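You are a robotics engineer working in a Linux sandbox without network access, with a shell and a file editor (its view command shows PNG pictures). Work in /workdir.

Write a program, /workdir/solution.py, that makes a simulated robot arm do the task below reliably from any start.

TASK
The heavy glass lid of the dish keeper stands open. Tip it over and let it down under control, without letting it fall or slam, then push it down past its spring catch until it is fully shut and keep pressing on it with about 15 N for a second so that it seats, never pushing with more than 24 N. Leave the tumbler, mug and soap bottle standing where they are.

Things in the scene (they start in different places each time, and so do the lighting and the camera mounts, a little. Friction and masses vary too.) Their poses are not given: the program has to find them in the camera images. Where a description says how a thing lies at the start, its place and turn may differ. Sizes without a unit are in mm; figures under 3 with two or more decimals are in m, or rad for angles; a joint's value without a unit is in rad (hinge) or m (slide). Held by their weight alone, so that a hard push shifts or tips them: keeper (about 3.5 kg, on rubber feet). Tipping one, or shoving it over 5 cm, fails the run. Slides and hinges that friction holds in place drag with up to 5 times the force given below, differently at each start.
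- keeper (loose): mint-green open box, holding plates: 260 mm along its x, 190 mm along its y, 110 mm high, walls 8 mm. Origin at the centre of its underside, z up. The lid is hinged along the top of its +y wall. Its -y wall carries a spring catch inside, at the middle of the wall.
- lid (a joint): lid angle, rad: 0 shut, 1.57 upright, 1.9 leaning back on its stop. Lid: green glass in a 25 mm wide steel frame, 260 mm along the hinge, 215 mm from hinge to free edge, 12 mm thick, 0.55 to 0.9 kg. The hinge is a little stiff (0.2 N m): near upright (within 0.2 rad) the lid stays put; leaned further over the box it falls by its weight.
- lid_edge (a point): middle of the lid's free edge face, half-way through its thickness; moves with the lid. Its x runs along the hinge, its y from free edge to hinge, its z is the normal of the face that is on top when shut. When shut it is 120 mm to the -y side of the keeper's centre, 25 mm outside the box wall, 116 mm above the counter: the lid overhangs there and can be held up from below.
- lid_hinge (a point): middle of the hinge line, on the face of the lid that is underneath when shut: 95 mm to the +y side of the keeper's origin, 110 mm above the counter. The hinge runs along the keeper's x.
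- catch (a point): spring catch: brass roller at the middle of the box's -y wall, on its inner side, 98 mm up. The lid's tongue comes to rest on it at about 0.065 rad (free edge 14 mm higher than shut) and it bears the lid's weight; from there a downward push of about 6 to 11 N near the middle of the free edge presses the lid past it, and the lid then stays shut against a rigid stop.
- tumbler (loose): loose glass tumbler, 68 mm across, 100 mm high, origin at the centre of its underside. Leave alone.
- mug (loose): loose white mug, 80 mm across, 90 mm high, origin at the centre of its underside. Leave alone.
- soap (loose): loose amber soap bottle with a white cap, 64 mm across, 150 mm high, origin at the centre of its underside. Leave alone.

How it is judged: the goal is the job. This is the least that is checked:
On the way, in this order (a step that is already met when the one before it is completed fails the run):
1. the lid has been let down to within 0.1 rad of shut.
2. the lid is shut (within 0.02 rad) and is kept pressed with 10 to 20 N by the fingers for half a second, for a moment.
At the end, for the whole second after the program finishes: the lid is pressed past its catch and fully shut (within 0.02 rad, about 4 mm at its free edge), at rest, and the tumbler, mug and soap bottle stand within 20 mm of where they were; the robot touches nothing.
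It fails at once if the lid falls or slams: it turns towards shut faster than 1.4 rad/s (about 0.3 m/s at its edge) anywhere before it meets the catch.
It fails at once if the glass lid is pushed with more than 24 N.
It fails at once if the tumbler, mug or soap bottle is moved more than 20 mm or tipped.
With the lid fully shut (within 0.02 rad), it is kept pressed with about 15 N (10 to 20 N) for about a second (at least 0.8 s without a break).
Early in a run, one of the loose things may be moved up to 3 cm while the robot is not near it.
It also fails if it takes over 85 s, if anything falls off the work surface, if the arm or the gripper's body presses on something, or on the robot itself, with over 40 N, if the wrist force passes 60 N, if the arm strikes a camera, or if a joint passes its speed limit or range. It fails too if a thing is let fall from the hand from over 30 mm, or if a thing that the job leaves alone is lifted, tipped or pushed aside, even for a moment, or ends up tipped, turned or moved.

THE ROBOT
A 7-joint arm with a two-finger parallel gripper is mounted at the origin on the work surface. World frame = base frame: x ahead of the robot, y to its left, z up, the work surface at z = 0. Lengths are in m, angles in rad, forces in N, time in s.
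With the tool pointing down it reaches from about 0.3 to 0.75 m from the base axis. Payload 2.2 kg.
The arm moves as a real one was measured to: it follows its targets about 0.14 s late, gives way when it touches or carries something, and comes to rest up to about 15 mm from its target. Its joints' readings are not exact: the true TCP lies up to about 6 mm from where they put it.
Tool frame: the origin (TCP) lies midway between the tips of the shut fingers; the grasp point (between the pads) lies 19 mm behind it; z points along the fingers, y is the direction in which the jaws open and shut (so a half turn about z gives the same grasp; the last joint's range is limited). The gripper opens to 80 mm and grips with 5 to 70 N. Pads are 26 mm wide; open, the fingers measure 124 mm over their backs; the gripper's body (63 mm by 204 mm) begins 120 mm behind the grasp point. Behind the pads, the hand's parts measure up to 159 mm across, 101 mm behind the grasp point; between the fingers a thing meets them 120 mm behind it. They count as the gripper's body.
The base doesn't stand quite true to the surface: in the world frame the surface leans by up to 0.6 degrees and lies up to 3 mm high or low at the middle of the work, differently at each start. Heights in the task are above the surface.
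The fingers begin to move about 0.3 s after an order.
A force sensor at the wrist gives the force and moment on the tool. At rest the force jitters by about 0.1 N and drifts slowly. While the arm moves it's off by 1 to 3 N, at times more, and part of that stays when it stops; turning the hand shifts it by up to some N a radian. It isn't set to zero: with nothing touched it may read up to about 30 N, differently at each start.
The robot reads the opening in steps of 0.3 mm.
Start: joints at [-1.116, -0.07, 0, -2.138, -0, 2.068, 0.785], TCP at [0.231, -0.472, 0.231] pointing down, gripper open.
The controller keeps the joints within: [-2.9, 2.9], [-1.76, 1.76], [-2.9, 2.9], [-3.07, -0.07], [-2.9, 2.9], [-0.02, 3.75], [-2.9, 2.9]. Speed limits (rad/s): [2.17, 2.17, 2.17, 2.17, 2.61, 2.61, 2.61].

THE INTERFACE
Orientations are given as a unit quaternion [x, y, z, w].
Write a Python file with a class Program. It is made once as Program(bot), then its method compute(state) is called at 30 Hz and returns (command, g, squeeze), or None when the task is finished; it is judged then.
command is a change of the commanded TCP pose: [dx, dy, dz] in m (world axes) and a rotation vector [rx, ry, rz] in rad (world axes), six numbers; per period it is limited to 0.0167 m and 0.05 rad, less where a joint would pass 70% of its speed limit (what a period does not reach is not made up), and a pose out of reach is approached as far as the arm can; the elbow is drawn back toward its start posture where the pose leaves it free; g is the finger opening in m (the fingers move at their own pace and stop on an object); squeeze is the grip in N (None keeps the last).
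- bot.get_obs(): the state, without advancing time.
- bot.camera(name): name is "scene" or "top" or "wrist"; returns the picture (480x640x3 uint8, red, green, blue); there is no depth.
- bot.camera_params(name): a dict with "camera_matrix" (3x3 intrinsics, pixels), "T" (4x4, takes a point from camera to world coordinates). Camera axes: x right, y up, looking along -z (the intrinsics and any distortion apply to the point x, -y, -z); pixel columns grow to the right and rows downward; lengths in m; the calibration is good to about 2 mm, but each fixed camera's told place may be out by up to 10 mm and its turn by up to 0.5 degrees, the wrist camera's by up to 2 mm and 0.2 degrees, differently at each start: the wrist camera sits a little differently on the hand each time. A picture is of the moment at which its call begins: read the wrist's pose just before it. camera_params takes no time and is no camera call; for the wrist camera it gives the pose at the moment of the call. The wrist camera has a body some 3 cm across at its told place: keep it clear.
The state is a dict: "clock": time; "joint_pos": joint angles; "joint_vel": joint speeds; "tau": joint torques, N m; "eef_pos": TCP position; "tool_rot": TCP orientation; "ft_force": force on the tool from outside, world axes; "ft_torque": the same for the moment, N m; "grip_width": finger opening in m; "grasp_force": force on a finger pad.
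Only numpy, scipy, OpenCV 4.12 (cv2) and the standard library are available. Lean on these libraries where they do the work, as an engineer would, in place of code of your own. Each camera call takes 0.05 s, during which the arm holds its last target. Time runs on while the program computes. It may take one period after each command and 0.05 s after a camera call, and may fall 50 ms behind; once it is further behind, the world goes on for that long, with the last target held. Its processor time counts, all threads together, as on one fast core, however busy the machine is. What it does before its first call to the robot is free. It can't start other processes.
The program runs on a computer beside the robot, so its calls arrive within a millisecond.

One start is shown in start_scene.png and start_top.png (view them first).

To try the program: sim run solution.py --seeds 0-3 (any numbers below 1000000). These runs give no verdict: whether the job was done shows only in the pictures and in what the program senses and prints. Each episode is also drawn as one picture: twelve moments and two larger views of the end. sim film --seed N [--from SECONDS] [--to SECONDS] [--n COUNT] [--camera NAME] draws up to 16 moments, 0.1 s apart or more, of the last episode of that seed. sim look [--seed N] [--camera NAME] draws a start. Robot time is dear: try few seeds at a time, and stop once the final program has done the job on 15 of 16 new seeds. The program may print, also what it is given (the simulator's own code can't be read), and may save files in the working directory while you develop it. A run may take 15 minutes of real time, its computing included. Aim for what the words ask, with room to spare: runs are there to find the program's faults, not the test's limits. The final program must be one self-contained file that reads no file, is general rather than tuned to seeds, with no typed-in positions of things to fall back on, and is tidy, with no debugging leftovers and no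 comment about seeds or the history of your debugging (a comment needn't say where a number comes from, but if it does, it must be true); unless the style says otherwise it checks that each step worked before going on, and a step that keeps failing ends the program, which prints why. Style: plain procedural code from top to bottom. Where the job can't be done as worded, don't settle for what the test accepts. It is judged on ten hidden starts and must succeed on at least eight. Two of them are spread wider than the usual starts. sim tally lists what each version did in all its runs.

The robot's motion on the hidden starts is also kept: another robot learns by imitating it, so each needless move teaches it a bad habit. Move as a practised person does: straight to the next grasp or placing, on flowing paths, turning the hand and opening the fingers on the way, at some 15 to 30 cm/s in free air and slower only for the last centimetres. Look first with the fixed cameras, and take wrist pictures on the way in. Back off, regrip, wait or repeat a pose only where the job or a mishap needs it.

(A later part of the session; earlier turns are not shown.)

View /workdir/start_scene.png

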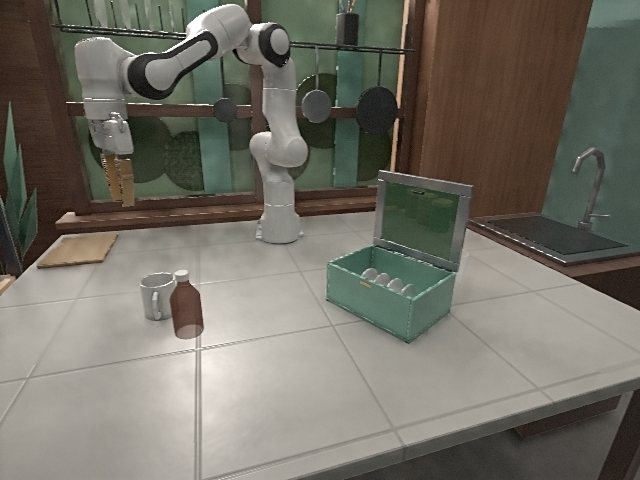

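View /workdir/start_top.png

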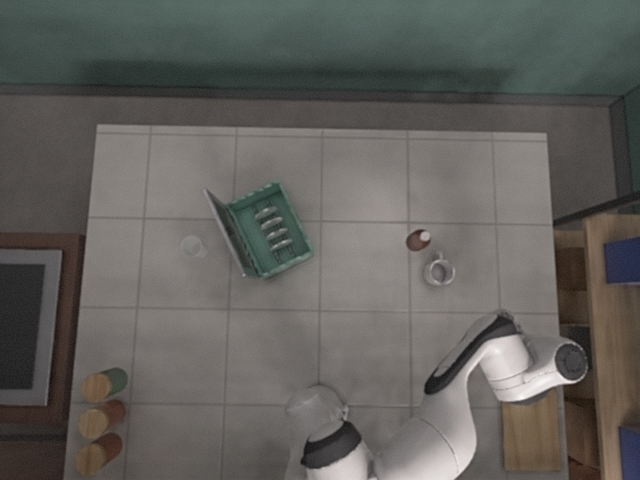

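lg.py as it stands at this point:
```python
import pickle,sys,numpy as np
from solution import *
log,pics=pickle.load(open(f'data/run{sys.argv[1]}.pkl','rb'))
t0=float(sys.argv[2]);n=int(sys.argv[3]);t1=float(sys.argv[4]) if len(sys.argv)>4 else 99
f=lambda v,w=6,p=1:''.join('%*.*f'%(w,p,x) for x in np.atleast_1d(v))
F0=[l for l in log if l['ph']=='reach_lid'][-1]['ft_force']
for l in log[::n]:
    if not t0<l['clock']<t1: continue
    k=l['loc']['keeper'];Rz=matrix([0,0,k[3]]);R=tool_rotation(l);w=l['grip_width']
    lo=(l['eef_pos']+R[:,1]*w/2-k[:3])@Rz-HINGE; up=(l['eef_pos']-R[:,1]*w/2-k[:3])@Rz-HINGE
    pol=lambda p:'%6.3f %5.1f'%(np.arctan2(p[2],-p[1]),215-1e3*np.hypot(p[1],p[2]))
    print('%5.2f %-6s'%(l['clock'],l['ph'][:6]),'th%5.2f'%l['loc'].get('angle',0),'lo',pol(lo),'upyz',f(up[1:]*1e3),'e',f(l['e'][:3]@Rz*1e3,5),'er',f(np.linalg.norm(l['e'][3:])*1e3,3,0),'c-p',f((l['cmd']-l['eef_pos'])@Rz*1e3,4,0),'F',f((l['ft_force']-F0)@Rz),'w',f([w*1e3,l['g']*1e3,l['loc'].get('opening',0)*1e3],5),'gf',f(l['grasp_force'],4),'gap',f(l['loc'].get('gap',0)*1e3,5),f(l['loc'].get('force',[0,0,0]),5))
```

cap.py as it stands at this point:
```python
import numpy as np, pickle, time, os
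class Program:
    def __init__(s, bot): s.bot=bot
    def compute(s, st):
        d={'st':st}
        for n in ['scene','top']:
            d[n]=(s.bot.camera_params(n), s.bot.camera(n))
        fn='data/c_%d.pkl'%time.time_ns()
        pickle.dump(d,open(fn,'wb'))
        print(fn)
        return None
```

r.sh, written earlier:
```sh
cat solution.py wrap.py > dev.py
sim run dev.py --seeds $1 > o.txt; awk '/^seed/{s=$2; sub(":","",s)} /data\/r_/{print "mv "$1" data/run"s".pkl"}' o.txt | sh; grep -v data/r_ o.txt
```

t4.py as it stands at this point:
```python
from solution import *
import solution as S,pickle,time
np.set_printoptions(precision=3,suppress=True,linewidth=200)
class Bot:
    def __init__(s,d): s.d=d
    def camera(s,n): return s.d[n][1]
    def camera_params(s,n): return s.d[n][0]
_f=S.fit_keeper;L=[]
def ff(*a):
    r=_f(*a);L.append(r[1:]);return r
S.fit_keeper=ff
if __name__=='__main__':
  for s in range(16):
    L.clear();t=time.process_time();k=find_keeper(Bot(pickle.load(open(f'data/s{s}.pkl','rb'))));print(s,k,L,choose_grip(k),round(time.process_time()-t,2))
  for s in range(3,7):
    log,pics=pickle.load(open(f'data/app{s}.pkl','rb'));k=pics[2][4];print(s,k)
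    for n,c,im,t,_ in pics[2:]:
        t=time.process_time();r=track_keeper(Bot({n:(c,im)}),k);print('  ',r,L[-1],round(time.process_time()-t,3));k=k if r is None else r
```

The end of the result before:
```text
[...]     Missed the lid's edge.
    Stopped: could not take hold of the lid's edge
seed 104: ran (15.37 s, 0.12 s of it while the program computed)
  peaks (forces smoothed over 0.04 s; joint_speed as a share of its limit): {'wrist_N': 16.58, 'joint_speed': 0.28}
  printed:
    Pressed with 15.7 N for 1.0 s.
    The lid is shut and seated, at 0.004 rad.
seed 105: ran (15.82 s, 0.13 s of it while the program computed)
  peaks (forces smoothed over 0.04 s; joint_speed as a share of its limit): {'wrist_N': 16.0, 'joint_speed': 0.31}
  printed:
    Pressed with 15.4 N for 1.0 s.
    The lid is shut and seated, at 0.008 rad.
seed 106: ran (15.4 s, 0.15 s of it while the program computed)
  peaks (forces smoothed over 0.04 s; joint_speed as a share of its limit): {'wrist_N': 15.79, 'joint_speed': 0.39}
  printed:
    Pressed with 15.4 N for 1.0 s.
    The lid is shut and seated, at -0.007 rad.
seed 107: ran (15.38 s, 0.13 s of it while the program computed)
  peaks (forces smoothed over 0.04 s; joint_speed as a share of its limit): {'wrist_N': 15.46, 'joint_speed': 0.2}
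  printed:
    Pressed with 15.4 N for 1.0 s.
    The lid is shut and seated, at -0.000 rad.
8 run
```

```bash
cd /workdir; sh r.sh 103; python3 lg.py 103 3.4 3 6 | cut -c1-150; python3 -c "
import pickle,cv2,numpy as np
P=pickle.load(open('data/run103.pkl','rb'))[1]
I=[p[2][...,::-1] for p in P[:9]];print([round(p[3],2) for p in P])
cv2.imwrite('m.png',np.vstack([np.hstack(I[i:i+3]) for i in (0,3,6)]))"
```

View /workdir/m.png

```text
seed 103: ran (18.32 s, 0.12 s of it while the program computed)
  peaks (forces smoothed over 0.04 s; joint_speed as a share of its limit): {'wrist_N': 16.08, 'joint_speed': 0.29}
  printed:
    trk 2.87 (array([ 0.541, -0.06 , -0.004, -0.297,  1.471]), 38, 82) REJECT
    trk 3.25 (array([ 0.541, -0.06 , -0.004, -0.298,  1.44 ]), 36, 79) REJECT
    trk 3.60 (array([ 0.541, -0.061, -0.005, -0.297,  1.47 ]), 31, 78) REJECT
    trk 3.95 (array([ 0.557, -0.01 , -0.003, -0.296,  1.444]), 36, 75) REJECT
    trk 4.53 (array([ 0.553, -0.023, -0.003, -0.294,  1.468]), 16, 57) REJECT
    Missed the lid's edge.
    trk 7.05 (array([ 0.54 , -0.062, -0.005, -0.297,  1.427]), 34, 74) REJECT
    trk 7.23 (array([ 0.541, -0.061, -0.004, -0.295,  1.47 ]), 36, 77) REJECT
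    trk 7.42 (array([ 0.556, -0.014, -0.005, -0.297,  1.464]), 39, 73) 
    trk 7.57 (array([ 0.541, -0.064, -0.012, -0.298,  1.464]), 40, 77) 
    trk 7.85 (array([ 0.542, -0.064, -0.011, -0.298,  1.428]), 39, 76) 
    trk 13.33 (array([ 0.544, -0.058, -0.003, -0.294,  0.066]), 62, 66) 
    Pressed with 15.2 N for 1.0 s.
    trk 17.02 (array([ 0.544, -0.058, -0.004, -0.293,  0.004]), 51, 65) 
    The lid is shut and seated, at 0.004 rad.
seed 103 drawn, picture: /workdir/pics/film_53_103.png
1 run
 3.42 reach_ th 0.00 lo  1.239 -61.0 upyz  -10.3 269.6 e  -0.2 -2.2 -0.1 er  12 c-p   10  16  -8 F   -0.6  -1.3  -0.5 w  80.1 80.0 80.0 gf  0.0 gap   
 3.52 reach_ th 0.00 lo  1.266 -51.6 upyz   -0.3 262.9 e  -1.1 -3.5 -0.2 er  12 c-p    8  11 -10 F   -0.6  -1.2  -0.3 w  80.1 80.0 80.0 gf  0.0 gap   
 3.67 reach_ th 0.00 lo  1.299 -39.8 upyz   11.3 253.9 e  -1.7 -3.4 -3.9 er  11 c-p    5   5 -14 F   -0.6  -1.0  -0.9 w  80.1 80.0 80.0 gf  0.0 gap   
 3.77 reach_ th 0.00 lo  1.311 -32.3 upyz   16.2 247.6 e  -2.9 -4.3 -4.6 er  10 c-p    2   2 -19 F   -0.3  -1.5  -0.6 w  80.1 80.0 80.0 gf  0.0 gap   
 3.87 reach_ th 0.00 lo  1.315 -22.1 upyz   19.7 237.9 e  -3.7 -3.9 -3.5 er   9 c-p   -0   1 -18 F   -0.8  -1.6  -0.4 w  80.1 80.0 80.0 gf  0.0 gap   
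 4.02 reach_ th 0.00 lo  1.313  -6.6 upyz   23.1 222.5 e  -2.6 -2.3 -1.4 er   8 c-p    1   0 -10 F   -0.8  -1.6  -1.5 w  80.1 80.0 80.0 gf  0.0 gap   
 4.12 reach_ th 0.00 lo  1.314   0.2 upyz   25.0 215.9 e  -1.7 -2.2  0.7 er   7 c-p    2  -1  -8 F   -0.6  -1.3  -0.7 w  80.1 80.0 80.0 gf  0.0 gap   
 4.22 reach_ th 0.00 lo  1.314   5.4 upyz   26.5 210.9 e  -1.5 -2.3  0.2 er   5 c-p    1  -2  -8 F   -1.0  -1.4  -0.4 w  80.1 80.0 80.0 gf  0.0 gap   
 4.32 reach_ th 0.00 lo  1.312   9.9 upyz   27.2 206.3 e  -1.3 -2.0 -1.1 er   4 c-p    1  -3  -9 F   -0.8  -1.4  -0.9 w  80.1 80.0 80.0 gf  0.0 gap   
 4.42 reach_ th 0.00 lo  1.306  14.4 upyz   27.1 201.7 e  -1.0 -1.4 -1.2 er   3 c-p    1  -2  -6 F   -0.6  -1.3  -0.8 w  80.1 80.0 80.0 gf  0.0 gap   
 4.57 back_o th 0.00 lo  1.297  19.1 upyz   26.6 196.5 e  -0.9 -1.2 -0.9 er   3 c-p    2  -2  -0 F   -0.7  -1.4  -0.9 w  80.1 80.0 80.0 gf  0.0 gap   
 4.67 back_o th 0.00 lo  1.295  19.9 upyz   26.5 195.6 e  -0.9 -1.2 -0.9 er   3 c-p    2  -2   4 F   -0.8  -1.3  -0.7 w  80.1 80.0 80.0 gf  0.0 gap   
 4.77 back_o th 0.00 lo  1.294  19.9 upyz   26.4 195.6 e  -0.9 -1.2 -0.9 er   3 c-p    2  -2  10 F   -0.7  -1.4  -0.7 w  80.1 80.0 80.0 gf  0.0 gap   
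 4.87 back_o th 0.00 lo  1.294  19.3 upyz   26.2 196.1 e  -0.9 -1.2 -0.9 er   3 c-p    1  -3  17 F   -0.7  -1.4  -1.2 w  80.1 80.0 80.0 gf  0.0 gap   
 4.97 back_o th 0.00 lo  1.298  16.1 upyz   26.2 199.5 e  -0.9 -1.2 -0.9 er   3 c-p   -0  -4  23 F   -0.6  -1.6  -1.7 w  80.1 80.0 80.0 gf  0.0 gap   
 5.07 back_o th 0.00 lo  1.305   9.7 upyz   25.9 206.1 e  -0.9 -1.2 -0.9 er   3 c-p   -1  -4  26 F   -0.7  -2.0  -1.3 w  80.1 80.0 80.0 gf  0.0 gap   
 5.17 back_o th 0.00 lo  1.313   0.7 upyz   25.2 215.2 e  -0.9 -1.2 -0.9 er   3 c-p   -2  -4  27 F   -0.2  -1.6  -0.8 w  80.1 80.0 80.0 gf  0.0 gap   
 5.27 back_o th 0.00 lo  1.321  -9.6 upyz   24.2 225.6 e  -0.9 -1.2 -0.9 er   3 c-p   -2  -4  26 F   -0.8  -1.0  -0.8 w  80.1 80.0 80.0 gf  0.0 gap   
 5.37 back_o th 0.00 lo  1.328 -20.2 upyz   23.2 236.3 e  -0.9 -1.2 -0.9 er   3 c-p   -2  -4  24 F   -1.4  -1.6  -0.6 w  80.1 80.0 80.0 gf  0.0 gap   
 5.47 back_o th 0.00 lo  1.335 -30.1 upyz   22.3 246.2 e  -0.9 -1.2 -0.9 er   3 c-p   -2  -4  21 F   -0.4  -1.2  -0.8 w  80.1 80.0 80.0 gf  0.0 gap   
 5.57 back_o th 0.00 lo  1.340 -38.7 upyz   21.6 254.8 e  -0.9 -1.2 -0.9 er   3 c-p   -2  -3  18 F   -0.2  -1.2  -0.7 w  80.1 80.0 80.0 gf  0.0 gap   
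 5.67 back_o th 0.00 lo  1.344 -45.4 upyz   21.0 261.6 e  -0.9 -1.2 -0.9 er   3 c-p   -2  -3  13 F   -1.0  -1.4  -0.4 w  80.1 80.0 80.0 gf  0.0 gap   
 5.77 back_o th 0.00 lo  1.346 -50.0 upyz   20.6 266.3 e  -0.9 -1.2 -0.9 er   3 c-p   -2  -3   9 F   -1.1  -1.2  -0.4 w  80.1 80.0 80.0 gf  0.0 gap   
 5.87 reach_ th 0.00 lo  1.347 -52.1 upyz   20.5 268.4 e  -2.5 -0.9  4.2 er   4 c-p   -4  -3  11 F   -0.8  -1.1  -0.2 w  80.1 80.0 80.0 gf  0.0 gap   
 5.97 reach_ th 0.00 lo  1.347 -53.1 upyz   20.1 269.2 e  -4.1 -1.5  7.4 er   6 c-p   -6  -4  18 F   -0.4  -1.0  -1.1 w  80.1 80.0 80.0 gf  0.0 gap   
[0.0, 0.1, 2.82, 3.2, 3.55, 3.9, 4.48, 7.0, 7.18, 7.37, 7.52, 7.8, 13.28, 16.97]
```

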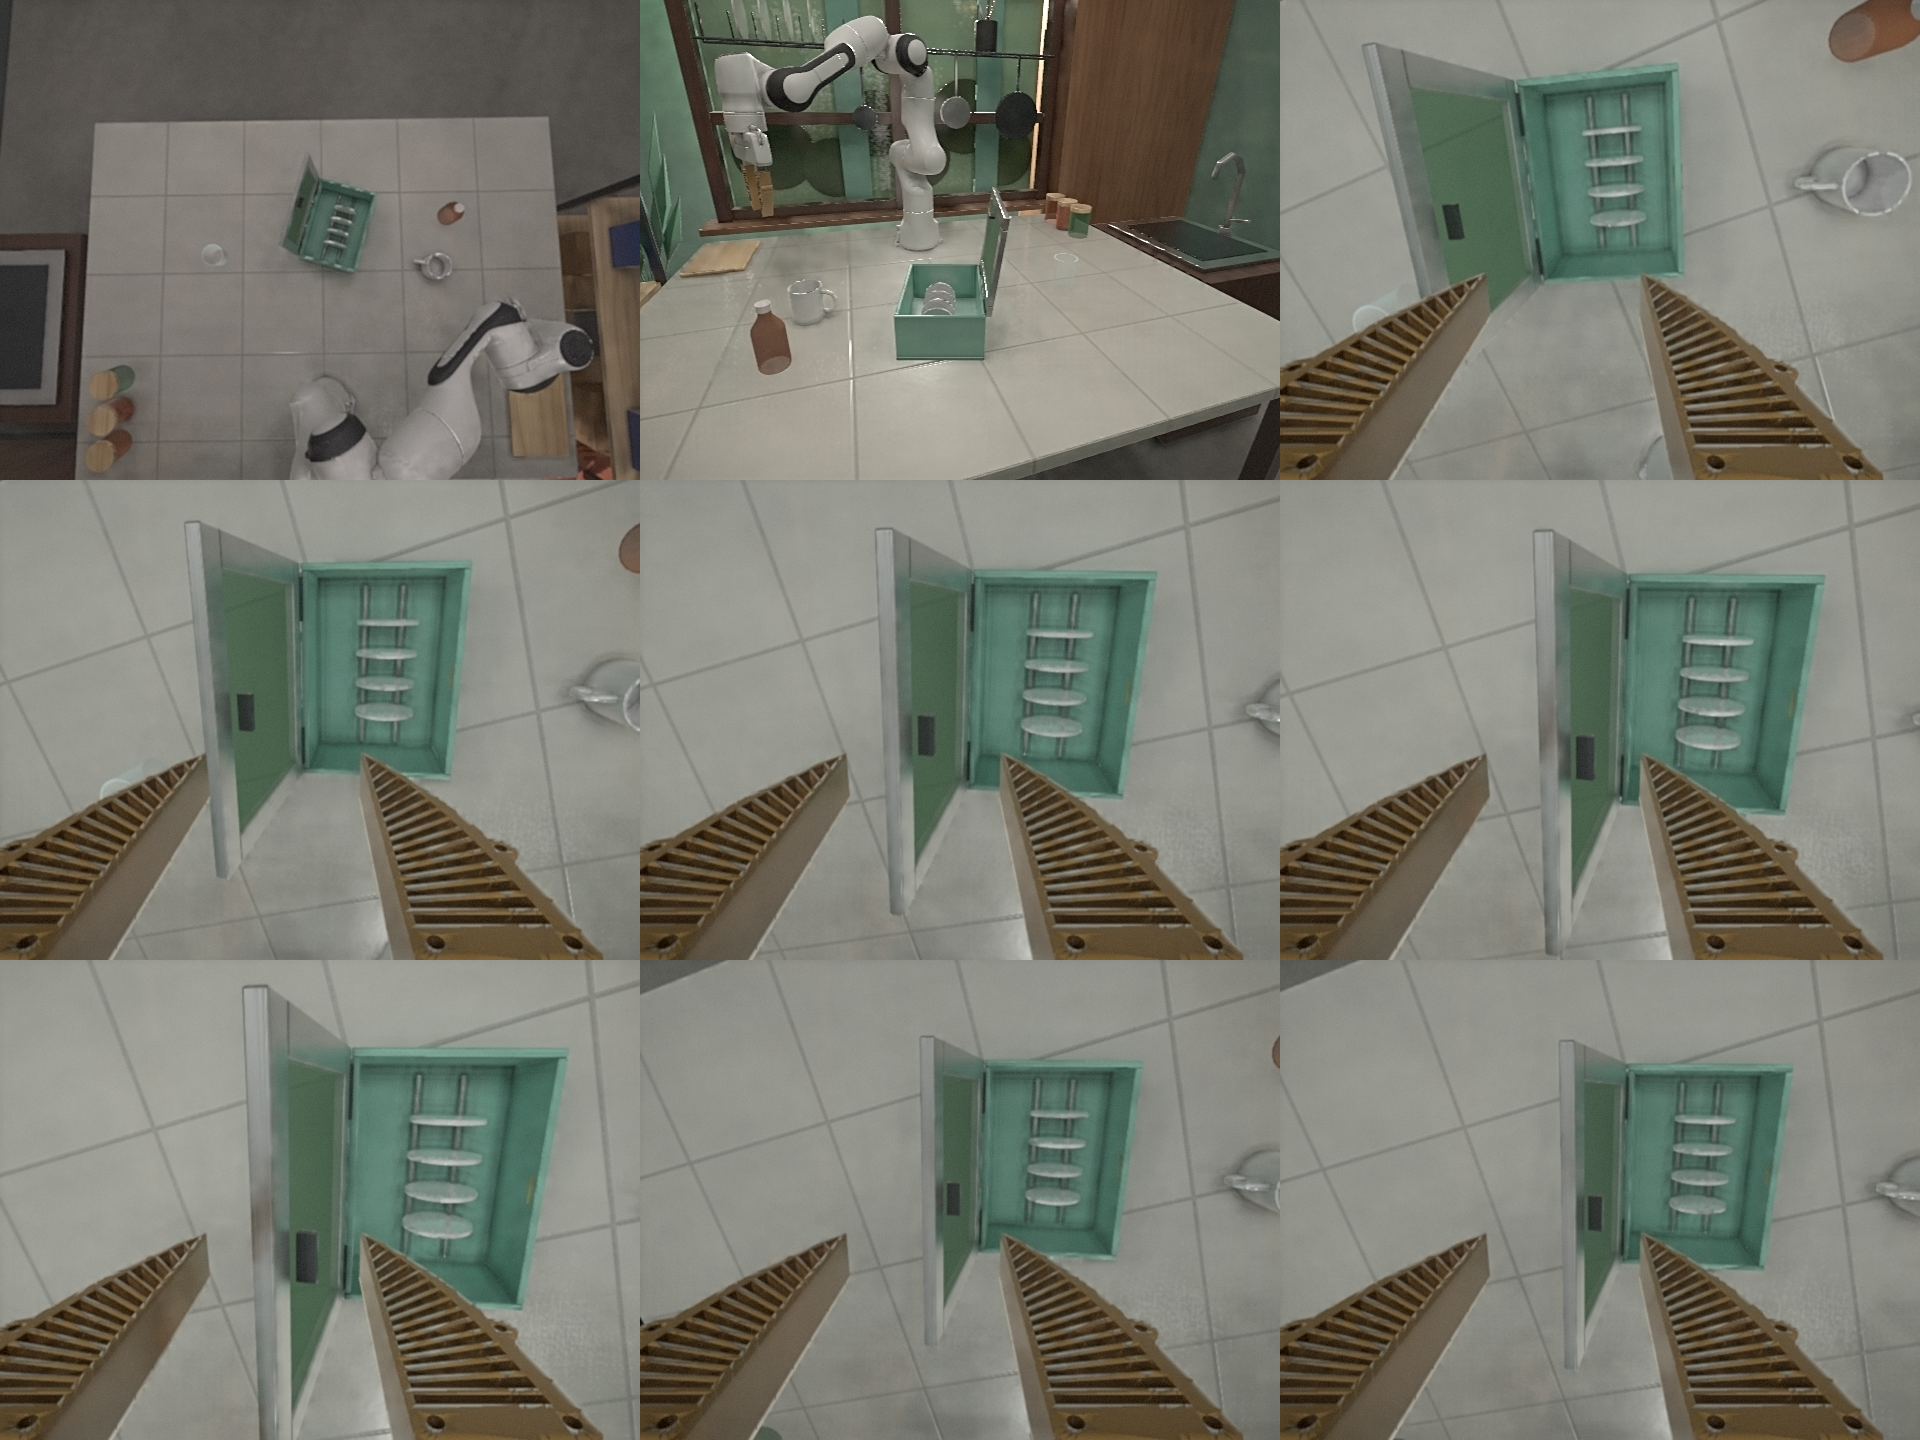

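```bash
cd /workdir; sim run cap.py --seeds 16-55 > o.txt; awk '/^seed/{s=$2; sub(":","",s)} /data\/c_/{print "mv "$1" data/s"s".pkl"}' o.txt | sh
python3 - <<'E'
import pickle
P=pickle.load(open('data/run103.pkl','rb'))[1]
pickle.dump({p[0]:(p[1],p[2]) for p in P[:2]},open('data/s56.pkl','wb'))
E
cp data/run103.pkl data/bad103.pkl
cat > t6.py <<'E'
from t4 import *
import sys
I=[]
for s in range(57):
    d=pickle.load(open(f'data/s{s}.pkl','rb'));L.clear();t=time.process_time();k=find_keeper(Bot(d));t=time.process_time()-t
    b=max(L,key=lambda x:x[0]);print(s,k,'%.2f'%(b[0]/b[1]),b,round(t,2))
    if k is None: continue
    for n,w in(('top',90),('scene',120)):
        c,im=d[n];im=im[...,::-1].copy();px=project(c,corners(k))
        for ids in CORNER_IDS.values(): cv2.polylines(im,[(cv2.convexHull(px[ids].astype(np.float32))*16).astype(np.int32)],True,(0,0,255),1,cv2.LINE_AA,4)
        m=(px.min(0)+px.max(0))/2;I.append(cv2.getRectSubPix(im,(w+50,210),(float(m[0]),float(m[1]))))
while len(I)%14: I+=[I[0]*0,I[1]*0]
cv2.imwrite('m.png',np.vstack([np.hstack(I[i:i+14]) for i in range(0,len(I),14)]))
E
python3 t6.py
```

View /workdir/m.png

```text
0 [ 0.533 -0.075  0.004 -0.79   1.677] 0.88 (206, 233) 0.17
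1 [ 0.491  0.18  -0.003  0.22   1.503] 0.94 (180, 191) 0.09
2 [ 0.454  0.001  0.001 -0.308  1.601] 0.86 (120, 139) 0.09
3 [ 0.458 -0.095 -0.002  0.172  1.44 ] 0.75 (133, 177) 0.09
4 [0.617 0.11  0.003 0.17  1.611] 0.85 (205, 242) 0.09
5 [ 0.471  0.109  0.    -0.253  1.431] 0.81 (140, 173) 0.09
6 [ 0.531  0.072  0.001 -0.313  1.737] 0.88 (197, 224) 0.1
7 [ 0.487  0.028  0.002 -0.208  1.506] 0.73 (131, 179) 0.09
8 [ 0.57   0.216 -0.004  0.026  1.687] 0.94 (226, 241) 0.09
9 [ 0.642 -0.015  0.     0.295  1.643] 0.89 (188, 211) 0.09
10 [ 0.693 -0.035 -0.001 -0.035  1.574] 0.81 (169, 209) 0.09
11 [ 0.513  0.175 -0.002 -0.322  1.459] 0.73 (131, 180) 0.09
12 [ 0.454  0.158 -0.003  0.271  1.488] 0.87 (164, 188) 0.09
13 [ 0.587  0.045  0.001 -0.036  1.431] 0.77 (147, 192) 0.09
14 [0.531 0.041 0.    0.527 1.639] 0.92 (182, 197) 0.09
15 [ 0.672  0.058 -0.003 -0.037  1.595] 0.72 (175, 244) 0.09
16 [ 0.504  0.162 -0.001 -0.038  1.615] 0.82 (182, 222) 0.09
17 [ 0.501 -0.057 -0.002 -0.262  1.482] 0.94 (136, 144) 0.09
18 [ 0.572  0.002 -0.002 -0.321  1.716] 0.76 (170, 224) 0.09
19 [ 0.634  0.011  0.002 -0.783  1.512] 0.65 (147, 226) 0.09
20 [ 0.425  0.044 -0.001  0.112  1.561] 0.97 (173, 178) 0.1
21 [ 0.541  0.061  0.003 -0.148  1.615] 0.72 (158, 219) 0.09
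22 [ 0.627  0.    -0.001 -0.21   1.566] 0.74 (146, 197) 0.09
23 [ 0.619 -0.036  0.001 -0.309  1.629] 0.68 (156, 228) 0.09
24 [ 0.446  0.09  -0.001  0.049  1.603] 0.80 (170, 212) 0.09
25 [ 0.488 -0.03  -0.002 -0.422  1.444] 0.81 (139, 172) 0.09
26 [ 0.487  0.134 -0.003  0.519  1.678] 0.88 (200, 226) 0.09
27 [ 0.567  0.074 -0.001  0.275  1.696] 0.86 (202, 236) 0.09
28 [ 0.462  0.033  0.    -0.533  1.433] 0.73 (124, 169) 0.09
29 [ 0.617  0.168 -0.003 -0.15   1.463] 0.90 (178, 197) 0.1
30 [ 0.613 -0.029 -0.001 -0.023  1.682] 0.63 (151, 238) 0.09
31 [0.67  0.101 0.005 0.134 1.616] 0.76 (188, 247) 0.1
32 [ 0.531  0.177  0.001 -0.348  1.634] 0.77 (168, 219) 0.09
33 [ 0.524  0.048  0.    -0.53   1.606] 0.86 (149, 174) 0.09
34 [ 0.597  0.003 -0.    -0.251  1.578] 0.74 (143, 193) 0.09
35 [0.434 0.093 0.    0.111 1.458] 0.92 (163, 178) 0.09
36 [ 0.581  0.152 -0.001  0.196  1.639] 0.84 (201, 239) 0.09
37 [ 0.53   0.087 -0.004  0.232  1.529] 0.97 (185, 191) 0.09
38 [0.623 0.035 0.001 0.169 1.733] 0.70 (171, 246) 0.09
39 [ 0.46   0.152 -0.    -0.096  1.593] 0.86 (184, 214) 0.09
40 [ 0.483  0.    -0.    -0.509  1.637] 0.70 (144, 207) 0.09
41 [0.508 0.044 0.002 0.187 1.707] 0.82 (190, 232) 0.09
42 [0.611 0.114 0.002 0.095 1.452] 0.81 (167, 205) 0.1
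43 [0.571 0.008 0.003 0.559 1.611] 0.96 (193, 201) 0.09
44 [ 0.466  0.145 -0.002  0.351  1.474] 0.91 (174, 191) 0.09
45 [ 0.444 -0.046  0.004 -0.32   1.585] 0.98 (140, 143) 0.09
46 [ 0.552 -0.05  -0.001  0.24   1.724] 0.94 (192, 204) 0.09
47 [ 0.496  0.123 -0.001 -0.516  1.711] 0.85 (157, 185) 0.09
48 [ 0.495 -0.05  -0.001  0.103  1.638] 0.91 (169, 185) 0.09
49 [0.425 0.158 0.002 0.206 1.609] 0.74 (166, 224) 0.09
50 [ 0.599  0.081 -0.001  0.14   1.478] 0.72 (150, 208) 0.09
51 [ 0.606  0.094  0.001 -0.     1.671] 0.93 (226, 243) 0.09
52 [ 0.46   0.068 -0.001  0.016  1.588] 0.99 (180, 182) 0.09
53 [ 0.571  0.058  0.001 -0.148  1.45 ] 0.76 (141, 186) 0.09
54 [ 0.6   -0.03   0.001 -0.502  1.447] 0.64 (116, 180) 0.09
55 [ 0.546  0.087 -0.001 -0.162  1.587] 0.55 (123, 223) 0.09
56 [ 0.561 -0.025 -0.003 -0.283  1.47 ] 0.53 (76, 144) 0.09
```

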